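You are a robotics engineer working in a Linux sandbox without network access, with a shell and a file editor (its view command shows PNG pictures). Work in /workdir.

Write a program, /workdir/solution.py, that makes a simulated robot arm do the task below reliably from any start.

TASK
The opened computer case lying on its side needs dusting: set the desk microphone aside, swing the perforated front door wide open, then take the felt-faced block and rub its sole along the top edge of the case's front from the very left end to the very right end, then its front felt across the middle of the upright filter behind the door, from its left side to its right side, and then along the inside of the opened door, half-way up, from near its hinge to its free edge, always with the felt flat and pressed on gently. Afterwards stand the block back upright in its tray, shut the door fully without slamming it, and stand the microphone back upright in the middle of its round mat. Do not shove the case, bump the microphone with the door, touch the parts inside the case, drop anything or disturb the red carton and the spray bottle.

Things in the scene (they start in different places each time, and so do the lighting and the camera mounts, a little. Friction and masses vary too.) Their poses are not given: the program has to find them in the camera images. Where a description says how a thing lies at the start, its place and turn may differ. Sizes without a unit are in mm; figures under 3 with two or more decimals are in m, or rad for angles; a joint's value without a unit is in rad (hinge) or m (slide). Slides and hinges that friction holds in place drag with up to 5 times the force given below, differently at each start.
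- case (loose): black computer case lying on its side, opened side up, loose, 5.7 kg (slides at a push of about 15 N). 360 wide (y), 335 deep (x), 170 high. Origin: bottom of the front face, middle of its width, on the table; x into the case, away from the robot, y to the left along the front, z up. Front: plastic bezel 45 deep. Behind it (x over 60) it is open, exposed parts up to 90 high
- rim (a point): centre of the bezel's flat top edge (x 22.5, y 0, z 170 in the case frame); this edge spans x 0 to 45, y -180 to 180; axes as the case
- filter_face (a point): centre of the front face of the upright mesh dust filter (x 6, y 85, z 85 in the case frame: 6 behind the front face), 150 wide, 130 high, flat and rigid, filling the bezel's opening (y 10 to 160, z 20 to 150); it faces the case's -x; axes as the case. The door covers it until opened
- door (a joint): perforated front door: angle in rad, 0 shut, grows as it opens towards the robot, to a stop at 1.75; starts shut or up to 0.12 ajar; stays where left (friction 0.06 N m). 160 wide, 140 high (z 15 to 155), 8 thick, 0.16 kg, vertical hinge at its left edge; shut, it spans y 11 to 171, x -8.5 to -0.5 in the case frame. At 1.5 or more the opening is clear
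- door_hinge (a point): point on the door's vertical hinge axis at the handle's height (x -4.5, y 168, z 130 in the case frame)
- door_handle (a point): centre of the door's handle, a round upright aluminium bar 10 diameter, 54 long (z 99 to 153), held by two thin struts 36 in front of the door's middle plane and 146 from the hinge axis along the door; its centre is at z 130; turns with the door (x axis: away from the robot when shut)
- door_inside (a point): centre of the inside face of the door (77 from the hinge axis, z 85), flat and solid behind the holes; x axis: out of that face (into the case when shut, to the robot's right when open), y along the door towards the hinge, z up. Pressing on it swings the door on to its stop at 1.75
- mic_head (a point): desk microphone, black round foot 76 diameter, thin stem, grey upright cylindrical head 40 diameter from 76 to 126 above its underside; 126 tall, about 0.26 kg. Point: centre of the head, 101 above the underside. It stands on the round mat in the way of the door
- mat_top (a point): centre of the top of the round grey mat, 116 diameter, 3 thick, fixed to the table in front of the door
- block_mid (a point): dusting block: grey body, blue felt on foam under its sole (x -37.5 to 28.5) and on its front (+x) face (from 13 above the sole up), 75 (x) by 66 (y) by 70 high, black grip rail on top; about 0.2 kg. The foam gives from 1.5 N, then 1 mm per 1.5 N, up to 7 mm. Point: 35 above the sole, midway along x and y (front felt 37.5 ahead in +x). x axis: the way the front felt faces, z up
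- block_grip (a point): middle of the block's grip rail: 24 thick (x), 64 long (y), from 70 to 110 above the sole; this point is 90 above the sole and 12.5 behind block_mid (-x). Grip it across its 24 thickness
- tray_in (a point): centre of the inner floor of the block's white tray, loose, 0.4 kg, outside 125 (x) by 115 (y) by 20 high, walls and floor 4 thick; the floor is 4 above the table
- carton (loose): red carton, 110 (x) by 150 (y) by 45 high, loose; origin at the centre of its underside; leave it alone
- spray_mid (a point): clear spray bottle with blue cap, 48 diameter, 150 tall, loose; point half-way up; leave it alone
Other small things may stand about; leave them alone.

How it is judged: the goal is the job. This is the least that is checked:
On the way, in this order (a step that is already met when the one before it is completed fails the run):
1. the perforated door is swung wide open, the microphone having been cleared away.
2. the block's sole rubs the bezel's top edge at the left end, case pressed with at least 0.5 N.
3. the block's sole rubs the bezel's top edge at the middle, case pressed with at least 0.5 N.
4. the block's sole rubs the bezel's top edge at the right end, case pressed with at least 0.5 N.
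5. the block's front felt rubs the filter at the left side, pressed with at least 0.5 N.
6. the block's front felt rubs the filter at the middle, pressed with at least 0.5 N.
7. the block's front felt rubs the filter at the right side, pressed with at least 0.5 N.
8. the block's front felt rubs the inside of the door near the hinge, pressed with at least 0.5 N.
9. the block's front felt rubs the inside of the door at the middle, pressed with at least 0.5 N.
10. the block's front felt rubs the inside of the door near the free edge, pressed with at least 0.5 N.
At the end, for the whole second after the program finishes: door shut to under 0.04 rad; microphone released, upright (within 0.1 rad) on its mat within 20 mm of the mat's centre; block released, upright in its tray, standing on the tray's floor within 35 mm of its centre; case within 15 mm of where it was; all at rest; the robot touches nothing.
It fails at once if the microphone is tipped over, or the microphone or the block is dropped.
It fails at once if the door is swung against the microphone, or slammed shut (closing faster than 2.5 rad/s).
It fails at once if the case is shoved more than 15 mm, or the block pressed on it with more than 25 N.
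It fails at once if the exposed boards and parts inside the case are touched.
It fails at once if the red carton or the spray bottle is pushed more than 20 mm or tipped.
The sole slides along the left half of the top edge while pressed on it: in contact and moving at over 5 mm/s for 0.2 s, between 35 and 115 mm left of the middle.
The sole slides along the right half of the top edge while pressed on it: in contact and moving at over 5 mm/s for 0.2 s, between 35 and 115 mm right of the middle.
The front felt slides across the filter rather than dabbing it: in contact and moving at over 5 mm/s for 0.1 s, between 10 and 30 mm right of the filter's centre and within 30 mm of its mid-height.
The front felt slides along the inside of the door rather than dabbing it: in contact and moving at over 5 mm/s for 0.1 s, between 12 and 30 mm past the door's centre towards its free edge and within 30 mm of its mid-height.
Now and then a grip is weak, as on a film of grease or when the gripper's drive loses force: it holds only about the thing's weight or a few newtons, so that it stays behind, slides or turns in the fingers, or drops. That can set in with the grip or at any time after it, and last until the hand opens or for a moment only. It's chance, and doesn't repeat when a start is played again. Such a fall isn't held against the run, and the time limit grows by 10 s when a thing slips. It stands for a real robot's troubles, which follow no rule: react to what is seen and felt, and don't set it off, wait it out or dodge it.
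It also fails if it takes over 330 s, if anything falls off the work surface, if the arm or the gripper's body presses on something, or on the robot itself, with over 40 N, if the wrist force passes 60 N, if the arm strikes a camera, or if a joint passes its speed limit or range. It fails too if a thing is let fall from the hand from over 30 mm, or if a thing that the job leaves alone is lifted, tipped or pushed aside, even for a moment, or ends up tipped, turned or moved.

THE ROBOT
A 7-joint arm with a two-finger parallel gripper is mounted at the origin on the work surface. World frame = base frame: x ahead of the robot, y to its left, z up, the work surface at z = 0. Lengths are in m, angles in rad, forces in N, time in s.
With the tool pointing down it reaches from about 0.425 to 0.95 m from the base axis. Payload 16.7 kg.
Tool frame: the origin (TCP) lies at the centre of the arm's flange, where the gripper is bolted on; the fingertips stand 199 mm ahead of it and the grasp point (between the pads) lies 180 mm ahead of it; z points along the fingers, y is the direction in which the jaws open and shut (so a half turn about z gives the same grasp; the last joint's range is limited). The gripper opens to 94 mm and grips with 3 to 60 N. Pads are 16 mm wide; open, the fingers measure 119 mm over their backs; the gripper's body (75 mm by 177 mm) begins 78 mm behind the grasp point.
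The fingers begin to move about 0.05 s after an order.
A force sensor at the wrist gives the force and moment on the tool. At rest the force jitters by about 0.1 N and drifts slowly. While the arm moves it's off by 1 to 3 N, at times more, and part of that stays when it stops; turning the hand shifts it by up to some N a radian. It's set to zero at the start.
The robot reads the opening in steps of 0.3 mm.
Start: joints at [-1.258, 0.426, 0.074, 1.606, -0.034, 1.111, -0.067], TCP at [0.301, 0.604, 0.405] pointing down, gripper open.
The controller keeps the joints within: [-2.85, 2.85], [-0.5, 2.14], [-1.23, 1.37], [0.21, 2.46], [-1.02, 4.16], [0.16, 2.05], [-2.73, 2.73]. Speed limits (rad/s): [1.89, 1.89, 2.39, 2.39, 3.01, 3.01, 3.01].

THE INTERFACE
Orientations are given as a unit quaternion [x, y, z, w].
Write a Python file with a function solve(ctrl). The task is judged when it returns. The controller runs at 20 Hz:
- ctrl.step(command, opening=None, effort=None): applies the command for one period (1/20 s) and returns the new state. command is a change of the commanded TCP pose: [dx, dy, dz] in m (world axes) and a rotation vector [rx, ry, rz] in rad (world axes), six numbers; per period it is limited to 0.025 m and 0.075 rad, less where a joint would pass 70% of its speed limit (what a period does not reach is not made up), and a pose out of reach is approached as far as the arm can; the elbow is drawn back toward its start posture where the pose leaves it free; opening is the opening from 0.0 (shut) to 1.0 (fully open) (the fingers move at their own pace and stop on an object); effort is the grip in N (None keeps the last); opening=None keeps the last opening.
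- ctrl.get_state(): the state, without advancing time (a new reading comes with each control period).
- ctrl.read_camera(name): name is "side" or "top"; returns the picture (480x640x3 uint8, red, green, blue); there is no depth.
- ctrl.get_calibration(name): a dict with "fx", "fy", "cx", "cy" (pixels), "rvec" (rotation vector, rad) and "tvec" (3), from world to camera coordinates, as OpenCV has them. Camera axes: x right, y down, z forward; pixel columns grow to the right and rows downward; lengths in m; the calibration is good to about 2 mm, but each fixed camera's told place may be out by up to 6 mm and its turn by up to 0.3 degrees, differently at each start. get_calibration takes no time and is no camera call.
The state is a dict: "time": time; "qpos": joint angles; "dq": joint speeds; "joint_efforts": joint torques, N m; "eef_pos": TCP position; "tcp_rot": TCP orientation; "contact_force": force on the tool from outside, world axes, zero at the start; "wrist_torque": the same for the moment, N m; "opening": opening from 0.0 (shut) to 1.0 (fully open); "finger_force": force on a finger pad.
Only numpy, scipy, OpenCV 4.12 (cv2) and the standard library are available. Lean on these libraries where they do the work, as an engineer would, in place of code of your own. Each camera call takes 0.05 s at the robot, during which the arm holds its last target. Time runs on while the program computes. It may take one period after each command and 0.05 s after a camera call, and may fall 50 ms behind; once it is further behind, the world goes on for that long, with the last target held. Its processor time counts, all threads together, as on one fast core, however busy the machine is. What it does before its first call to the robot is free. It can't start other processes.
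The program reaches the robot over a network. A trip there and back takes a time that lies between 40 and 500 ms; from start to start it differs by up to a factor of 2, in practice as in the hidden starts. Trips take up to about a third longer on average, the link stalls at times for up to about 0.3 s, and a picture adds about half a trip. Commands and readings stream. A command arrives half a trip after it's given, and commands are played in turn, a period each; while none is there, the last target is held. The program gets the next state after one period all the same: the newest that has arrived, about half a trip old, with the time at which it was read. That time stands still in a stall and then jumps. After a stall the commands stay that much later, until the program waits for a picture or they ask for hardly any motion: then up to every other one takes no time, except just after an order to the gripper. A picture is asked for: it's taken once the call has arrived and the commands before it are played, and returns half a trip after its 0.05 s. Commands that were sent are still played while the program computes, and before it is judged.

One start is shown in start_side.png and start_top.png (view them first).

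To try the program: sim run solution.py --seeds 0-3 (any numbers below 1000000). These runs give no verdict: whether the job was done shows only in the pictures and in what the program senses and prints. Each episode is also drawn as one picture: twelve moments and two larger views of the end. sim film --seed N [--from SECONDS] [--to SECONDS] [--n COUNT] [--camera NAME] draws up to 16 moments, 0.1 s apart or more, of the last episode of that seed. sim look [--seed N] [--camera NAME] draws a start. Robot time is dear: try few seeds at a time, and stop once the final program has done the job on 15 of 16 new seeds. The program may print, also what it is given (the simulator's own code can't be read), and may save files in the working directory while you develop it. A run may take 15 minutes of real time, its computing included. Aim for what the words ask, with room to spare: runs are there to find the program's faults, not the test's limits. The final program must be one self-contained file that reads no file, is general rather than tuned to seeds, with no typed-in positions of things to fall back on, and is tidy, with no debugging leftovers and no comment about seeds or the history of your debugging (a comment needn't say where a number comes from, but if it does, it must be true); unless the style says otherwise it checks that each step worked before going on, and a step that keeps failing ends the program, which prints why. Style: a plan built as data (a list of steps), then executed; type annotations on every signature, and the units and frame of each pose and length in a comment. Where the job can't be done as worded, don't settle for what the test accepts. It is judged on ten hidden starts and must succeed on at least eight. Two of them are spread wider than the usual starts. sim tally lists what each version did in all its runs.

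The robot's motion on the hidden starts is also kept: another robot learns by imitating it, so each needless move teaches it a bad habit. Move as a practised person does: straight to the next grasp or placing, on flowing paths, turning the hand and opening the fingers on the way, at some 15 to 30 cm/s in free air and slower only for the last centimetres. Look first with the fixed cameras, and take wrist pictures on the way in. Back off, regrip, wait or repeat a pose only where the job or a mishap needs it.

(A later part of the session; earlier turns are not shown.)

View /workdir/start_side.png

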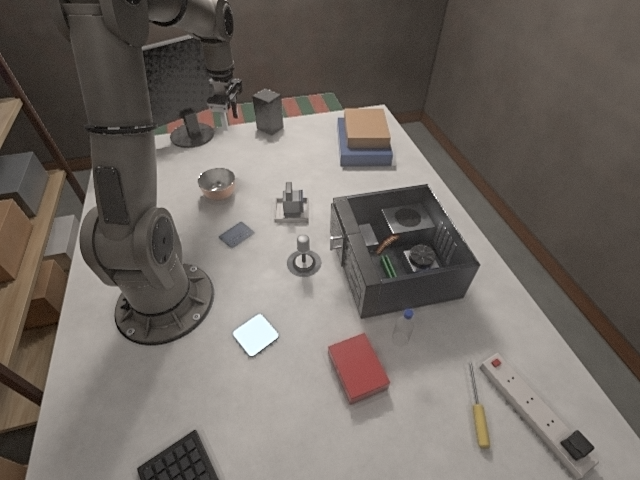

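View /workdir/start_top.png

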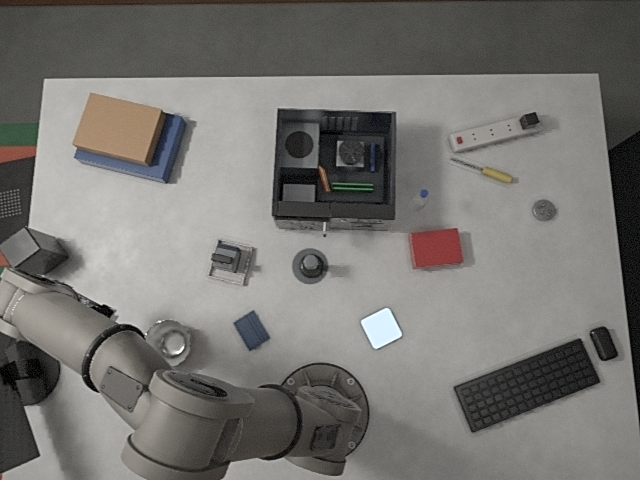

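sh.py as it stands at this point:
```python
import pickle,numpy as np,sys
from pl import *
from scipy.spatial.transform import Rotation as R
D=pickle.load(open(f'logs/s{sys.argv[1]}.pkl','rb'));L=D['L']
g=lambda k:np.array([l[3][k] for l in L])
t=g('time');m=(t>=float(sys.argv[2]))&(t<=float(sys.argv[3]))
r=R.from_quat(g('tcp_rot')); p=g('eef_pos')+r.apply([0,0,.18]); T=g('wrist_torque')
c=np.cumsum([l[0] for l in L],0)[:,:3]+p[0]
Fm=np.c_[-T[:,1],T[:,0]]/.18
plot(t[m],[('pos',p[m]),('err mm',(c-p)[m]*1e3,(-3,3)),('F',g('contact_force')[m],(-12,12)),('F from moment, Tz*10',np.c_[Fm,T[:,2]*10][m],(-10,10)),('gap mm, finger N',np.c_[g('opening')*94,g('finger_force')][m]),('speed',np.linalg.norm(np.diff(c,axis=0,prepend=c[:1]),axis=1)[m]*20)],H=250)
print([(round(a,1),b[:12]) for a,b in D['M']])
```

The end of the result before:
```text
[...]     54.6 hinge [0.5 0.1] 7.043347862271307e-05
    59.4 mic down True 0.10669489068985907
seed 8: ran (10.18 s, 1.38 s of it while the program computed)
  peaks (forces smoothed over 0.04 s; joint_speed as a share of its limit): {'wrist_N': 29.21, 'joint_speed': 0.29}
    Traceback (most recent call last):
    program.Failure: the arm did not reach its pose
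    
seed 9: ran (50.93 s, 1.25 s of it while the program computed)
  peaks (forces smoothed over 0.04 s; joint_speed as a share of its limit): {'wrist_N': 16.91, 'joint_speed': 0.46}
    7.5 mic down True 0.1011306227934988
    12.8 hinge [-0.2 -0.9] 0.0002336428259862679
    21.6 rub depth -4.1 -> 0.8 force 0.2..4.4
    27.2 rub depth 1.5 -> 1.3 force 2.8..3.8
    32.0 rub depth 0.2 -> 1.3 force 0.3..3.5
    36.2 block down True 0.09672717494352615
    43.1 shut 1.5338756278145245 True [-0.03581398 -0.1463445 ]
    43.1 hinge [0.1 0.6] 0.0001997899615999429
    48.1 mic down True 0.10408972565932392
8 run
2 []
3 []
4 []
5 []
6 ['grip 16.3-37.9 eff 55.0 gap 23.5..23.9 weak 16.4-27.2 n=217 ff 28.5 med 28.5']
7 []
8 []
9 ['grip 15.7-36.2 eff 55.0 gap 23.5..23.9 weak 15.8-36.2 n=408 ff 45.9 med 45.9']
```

```bash
cd /workdir; python3 sh.py 3 4 9; cp p.png p1.png; python3 sh.py 8 4 10; cp p.png p2.png; python3 sh.py 6 15 40; cp p.png p3.png;  python3 sh.py 7 22 28
```

View /workdir/p1.png

View /workdir/p2.png

View /workdir/p3.png

View /workdir/p.png

```text
[]
[]
[(7.2, 'mic down Tru'), (12.5, 'hinge [ 0.3 '), (22.9, 'rub depth -5'), (28.6, 'rub depth 1.'), (33.6, 'rub depth 0.'), (38.0, 'block down T'), (46.1, 'shut 1.11207'), (46.1, 'hinge [-0.  '), (51.7, 'mic down Tru')]
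[(7.4, 'mic down Tru'), (13.0, 'hinge [ 0.8 '), (27.0, 'rub depth -4'), (32.8, 'rub depth 1.'), (37.9, 'rub depth -0'), (44.4, 'block down T'), (54.6, 'shut 0.77677'), (54.6, 'hinge [0.5 0'), (59.4, 'mic down Tru')]
```

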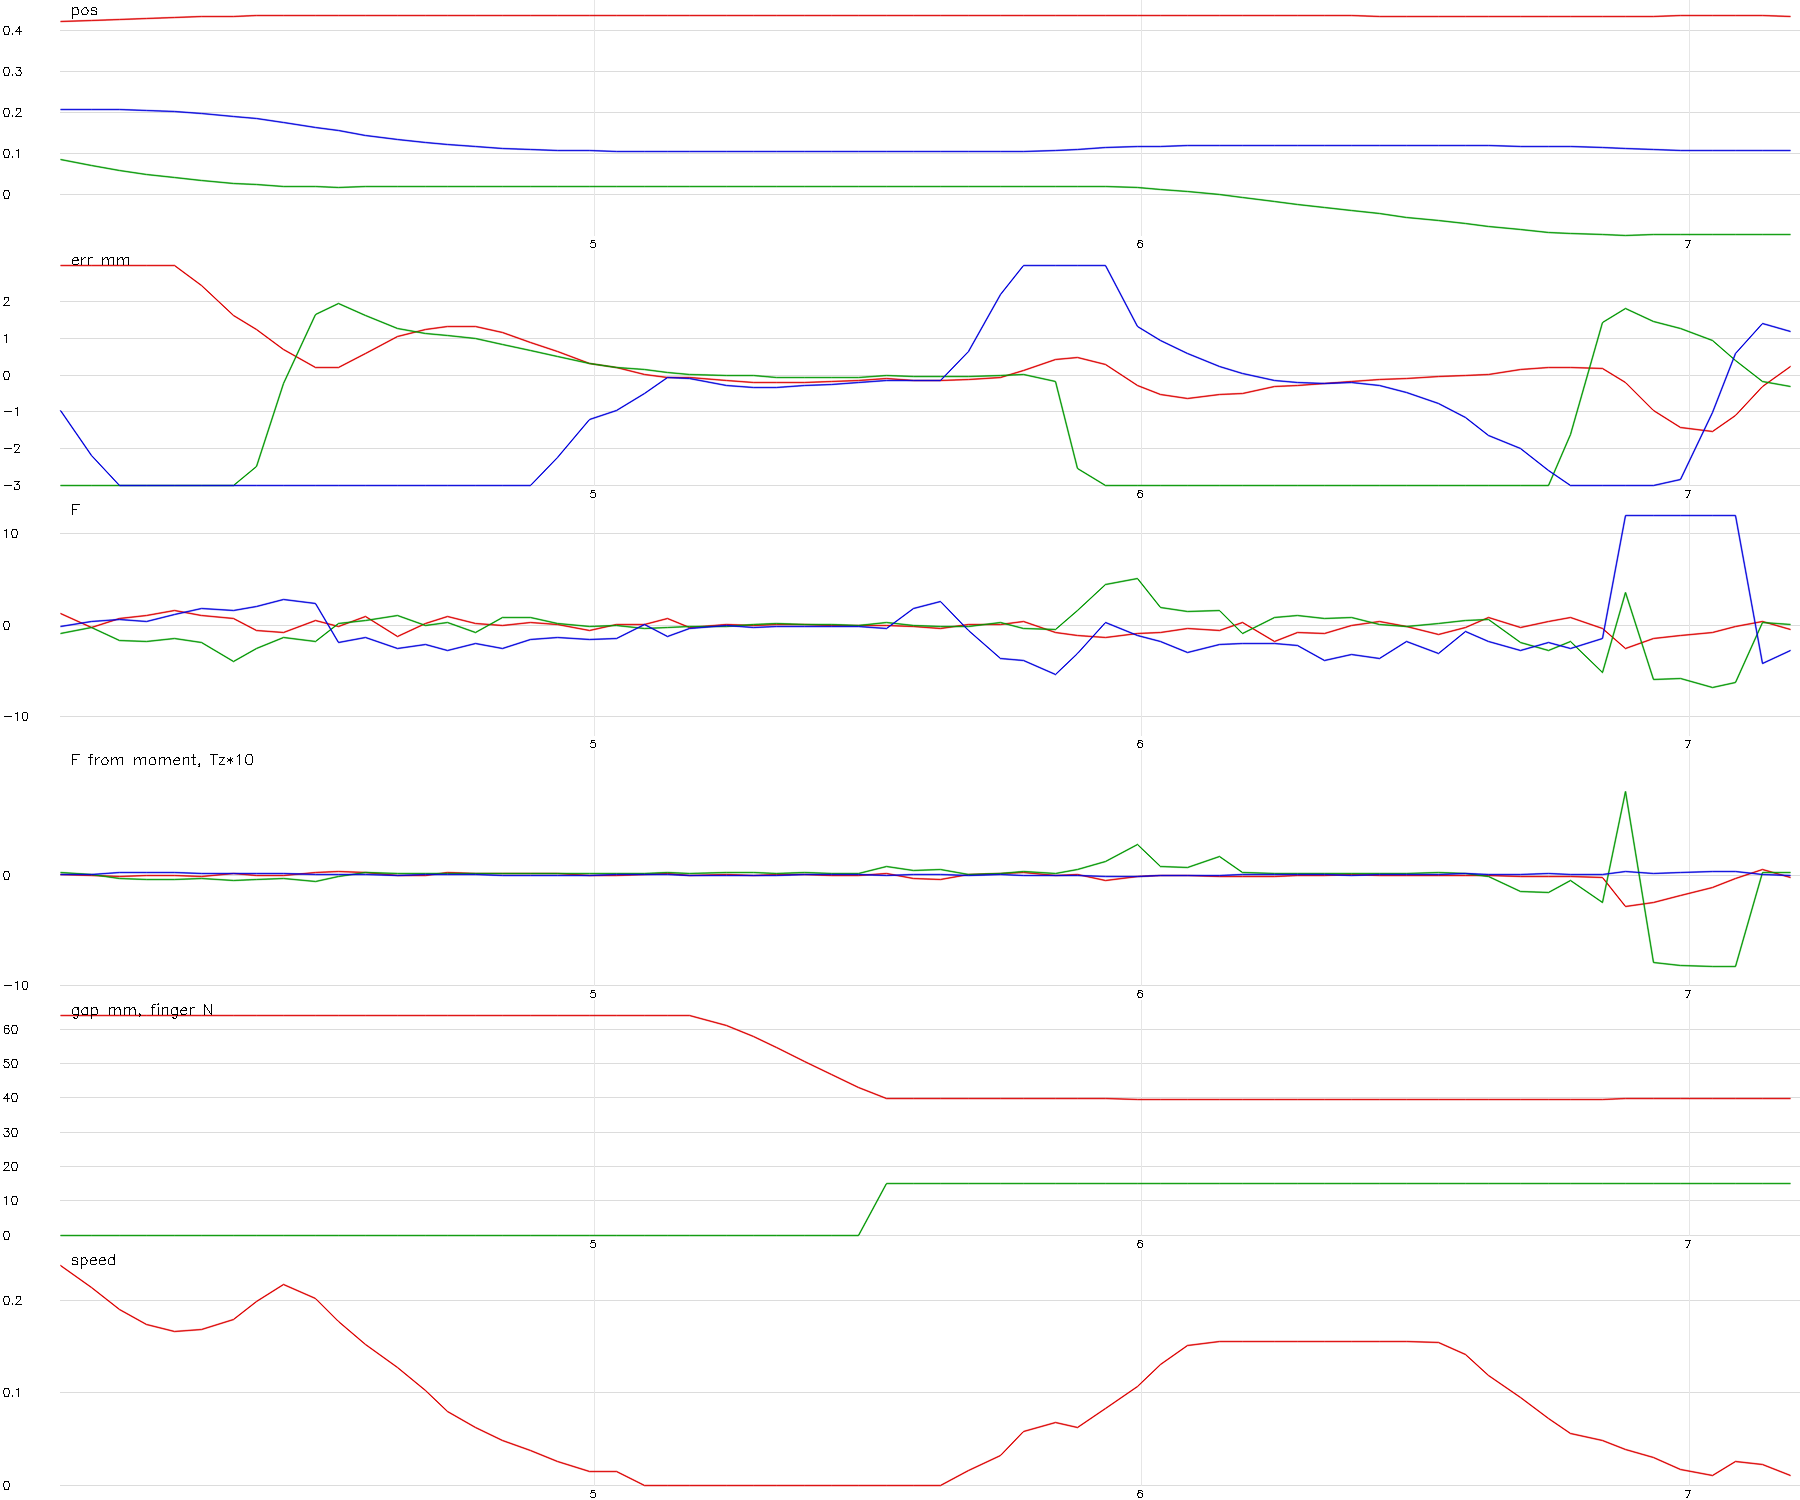

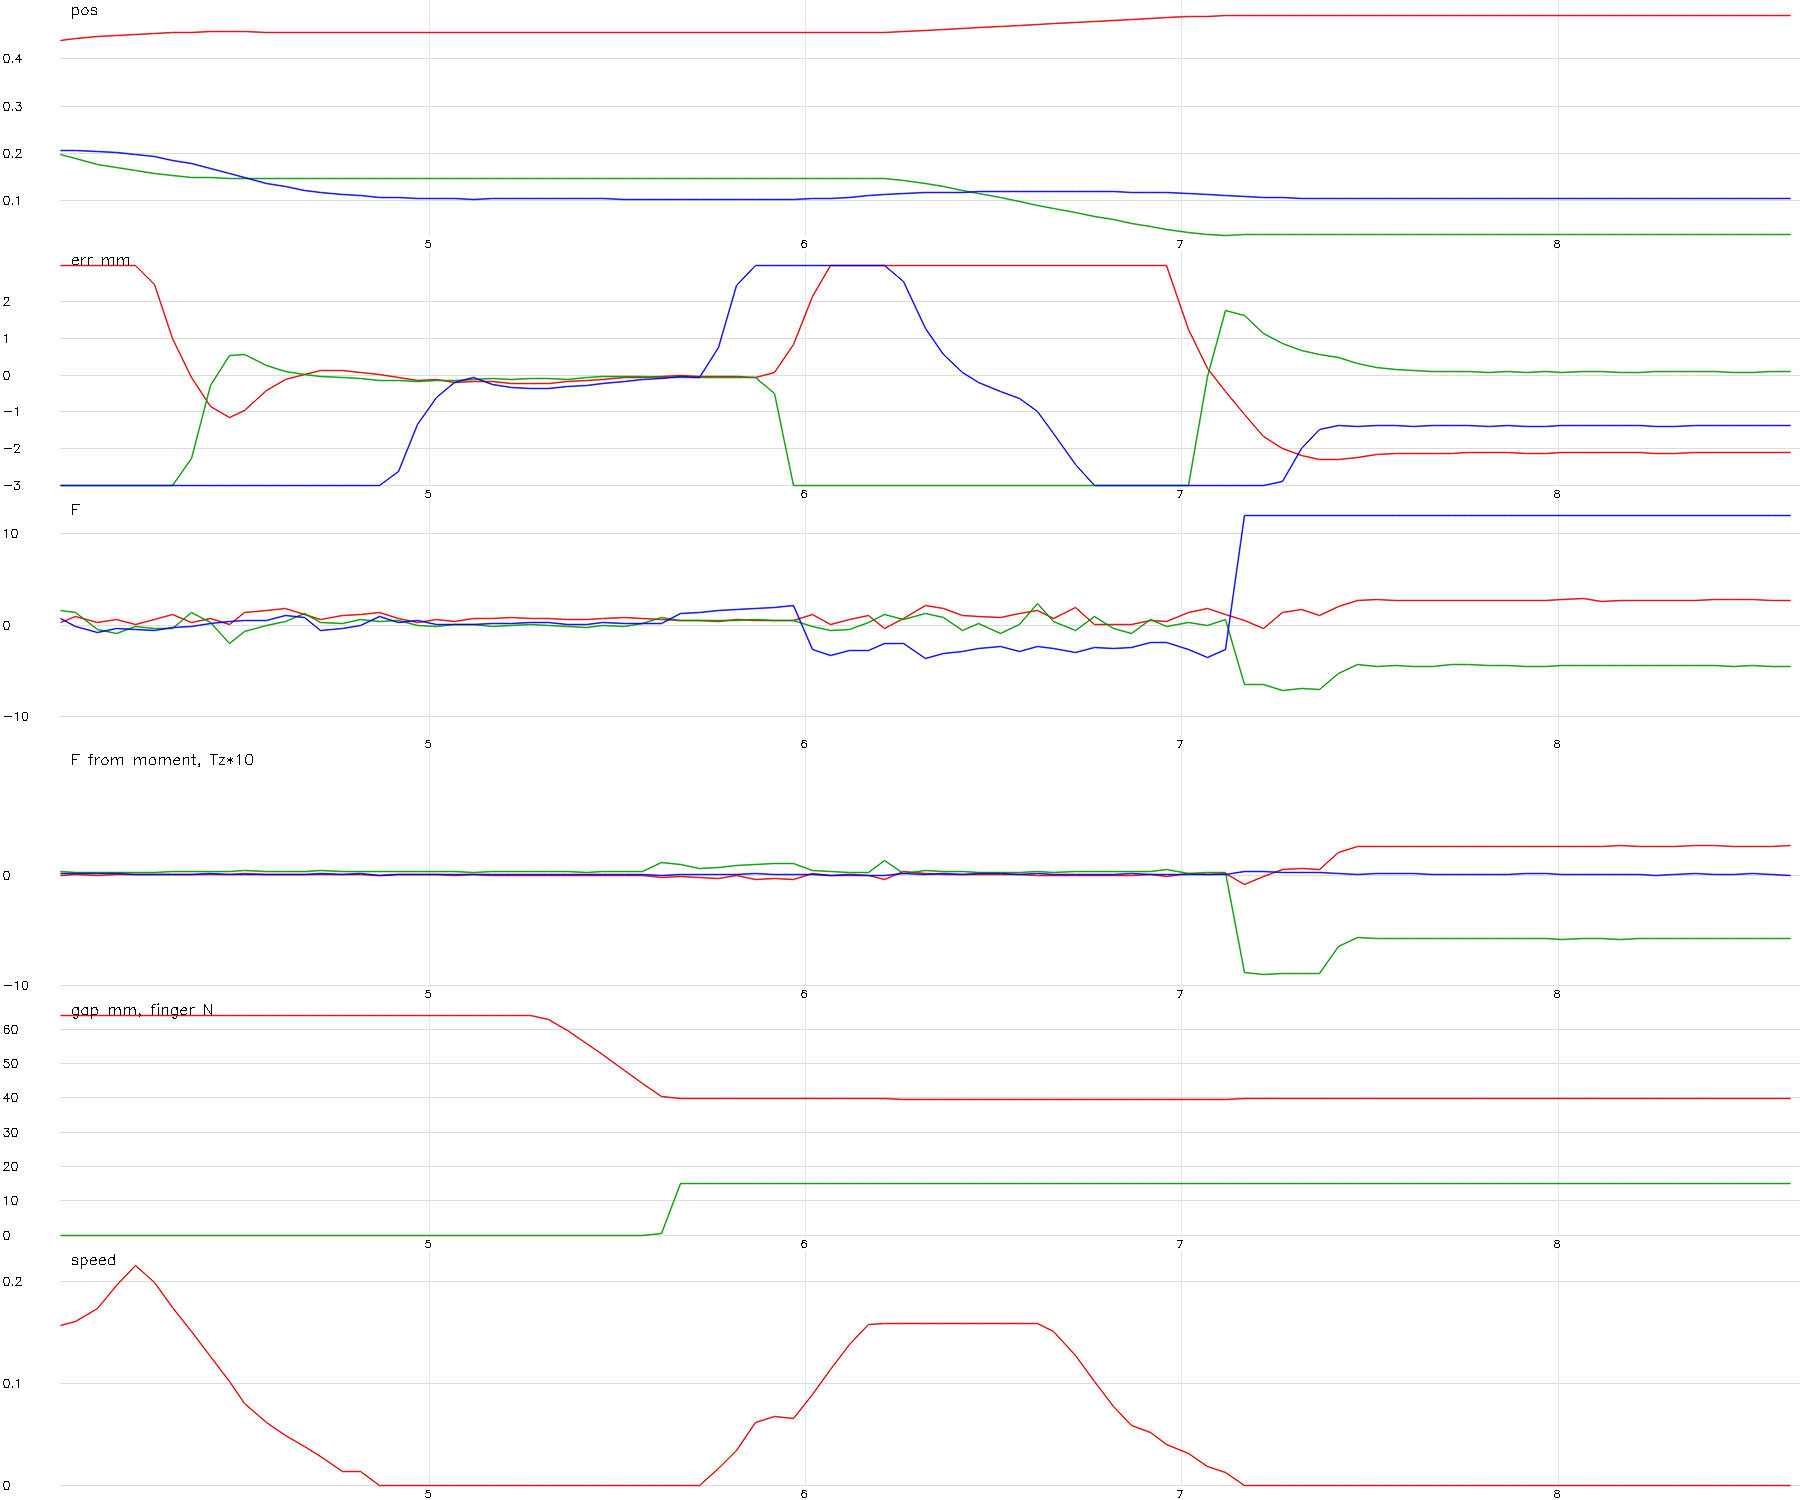

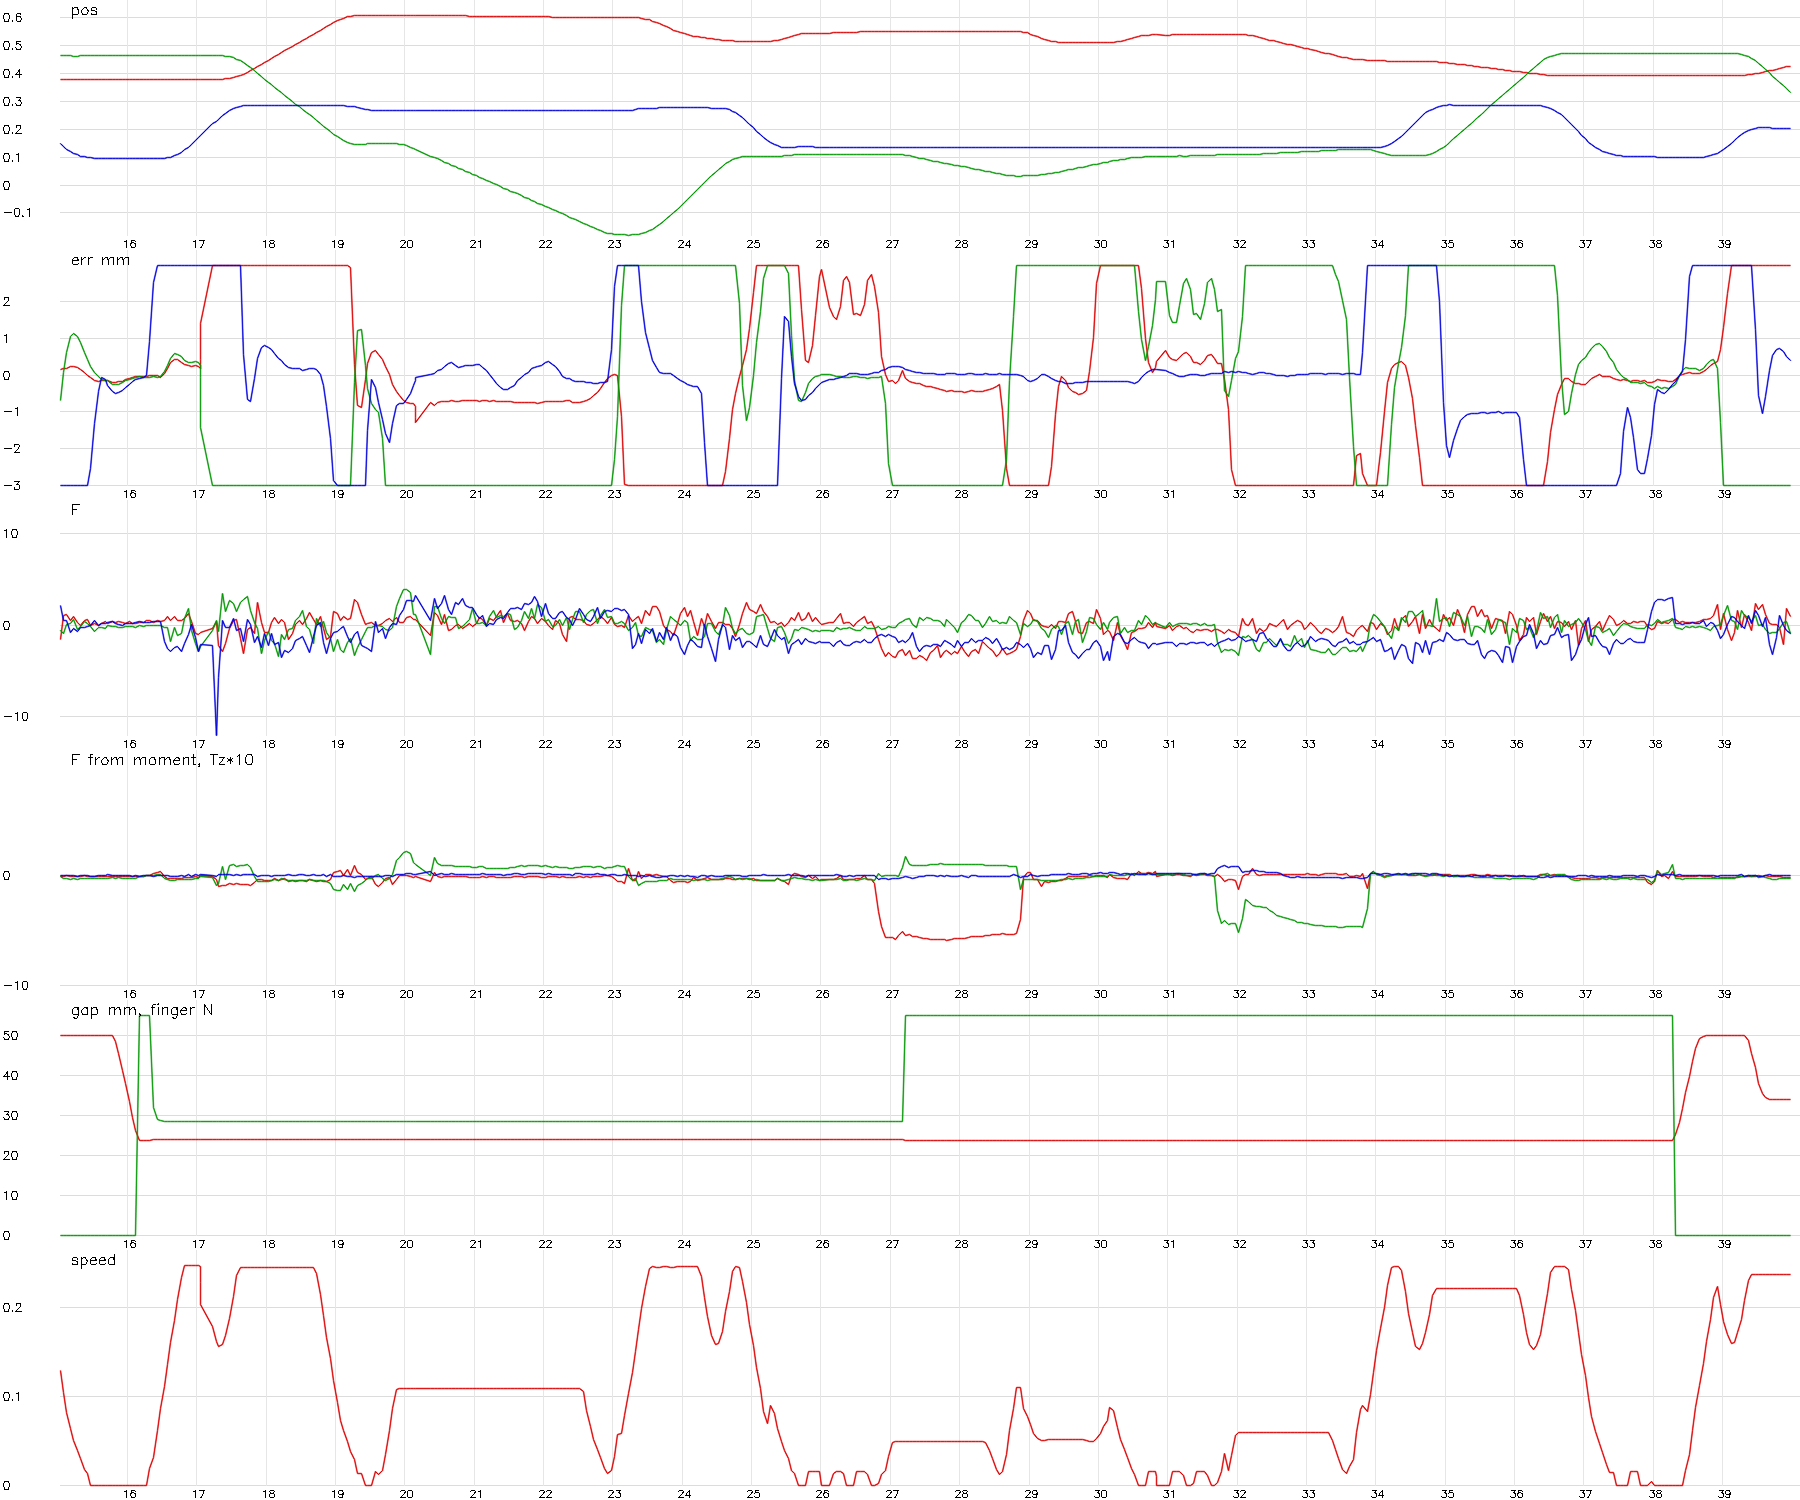

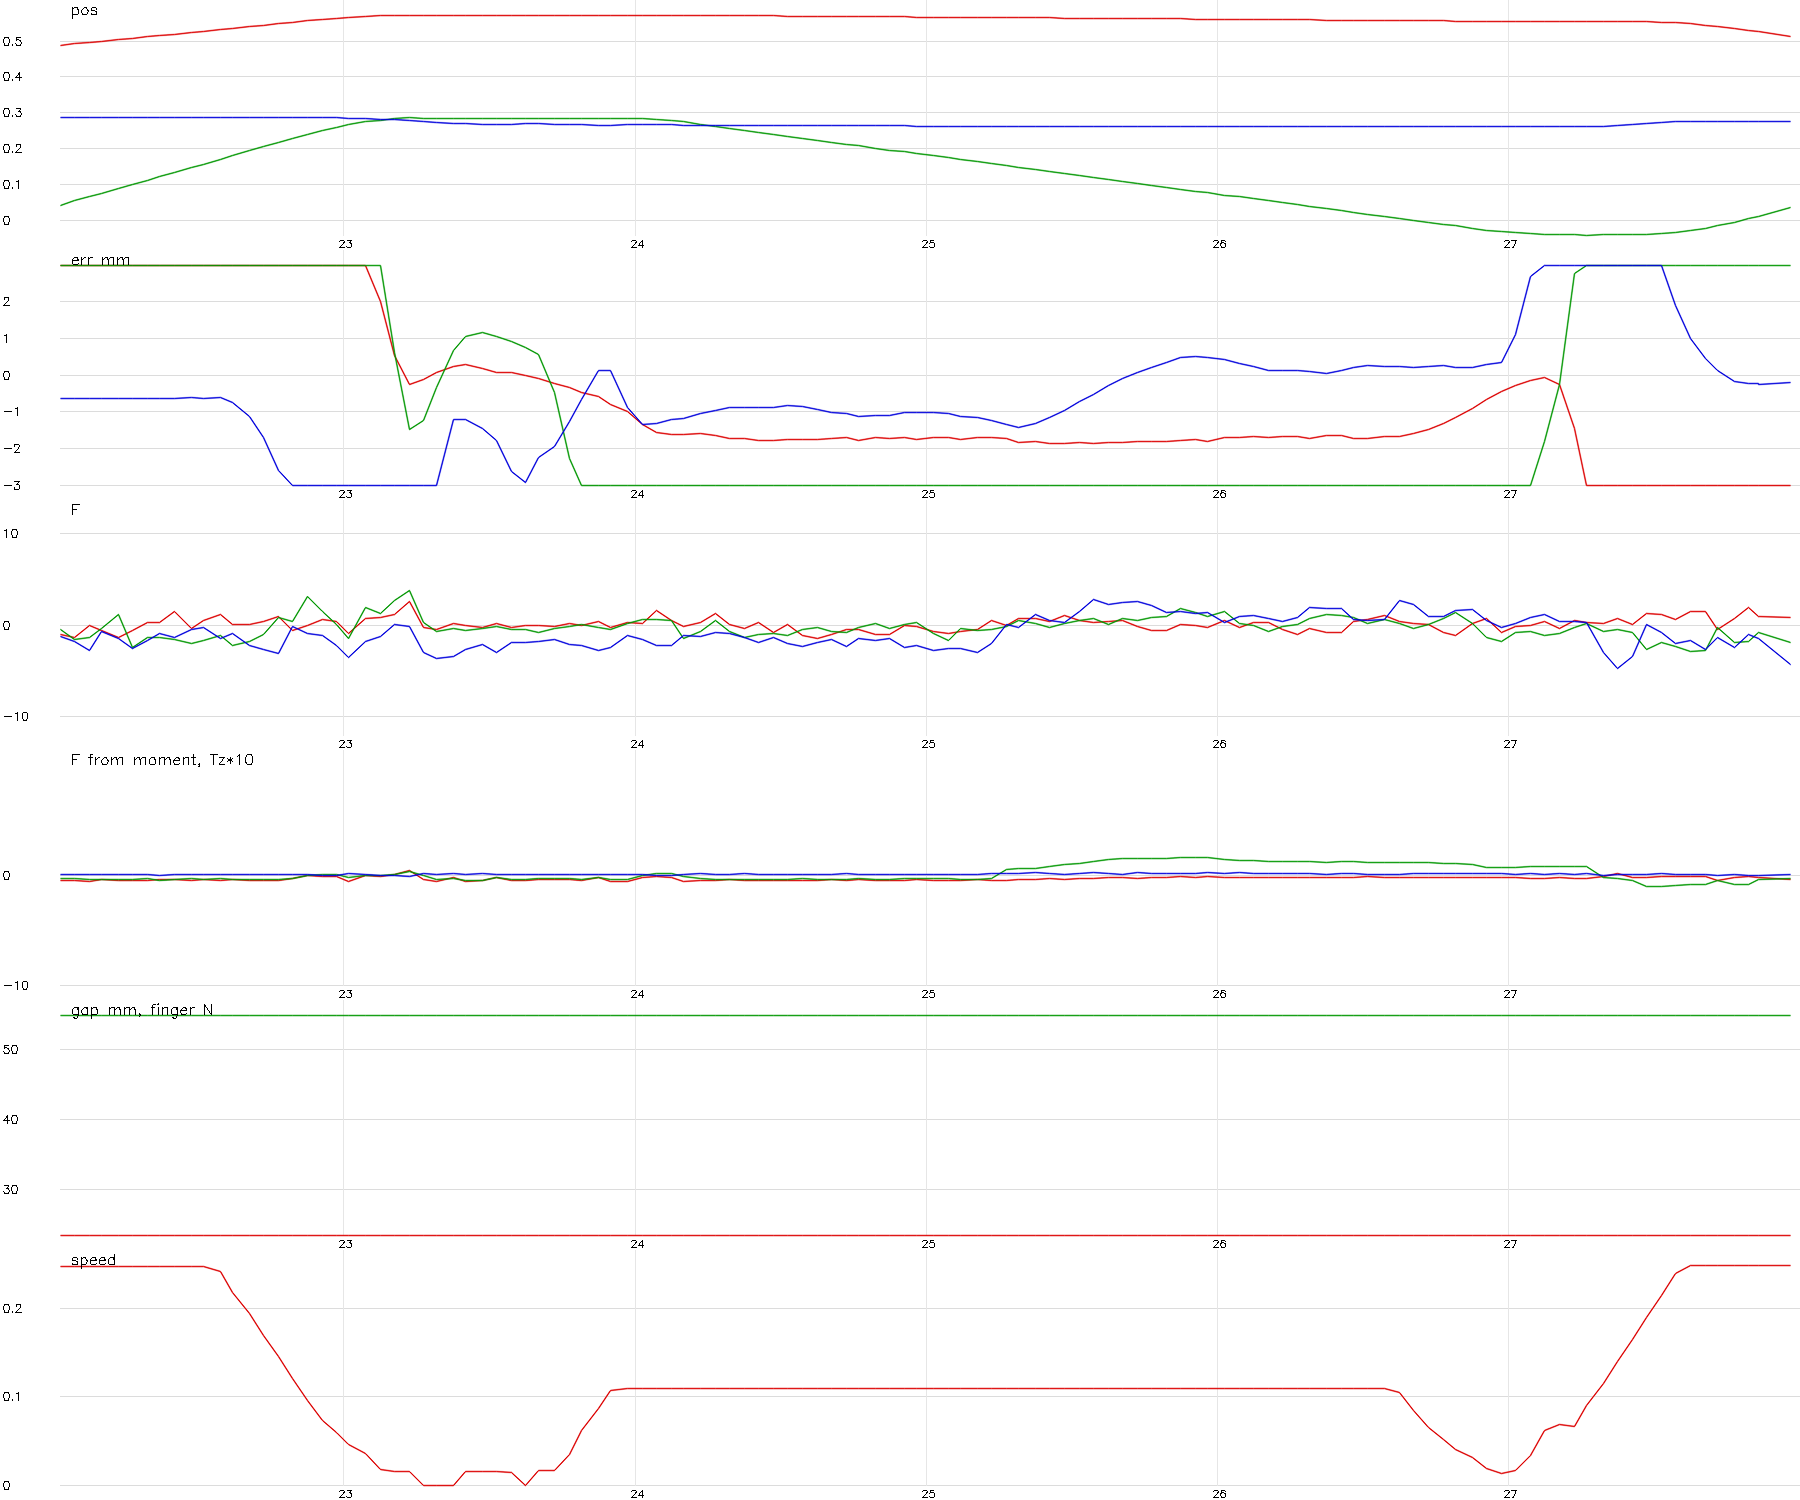

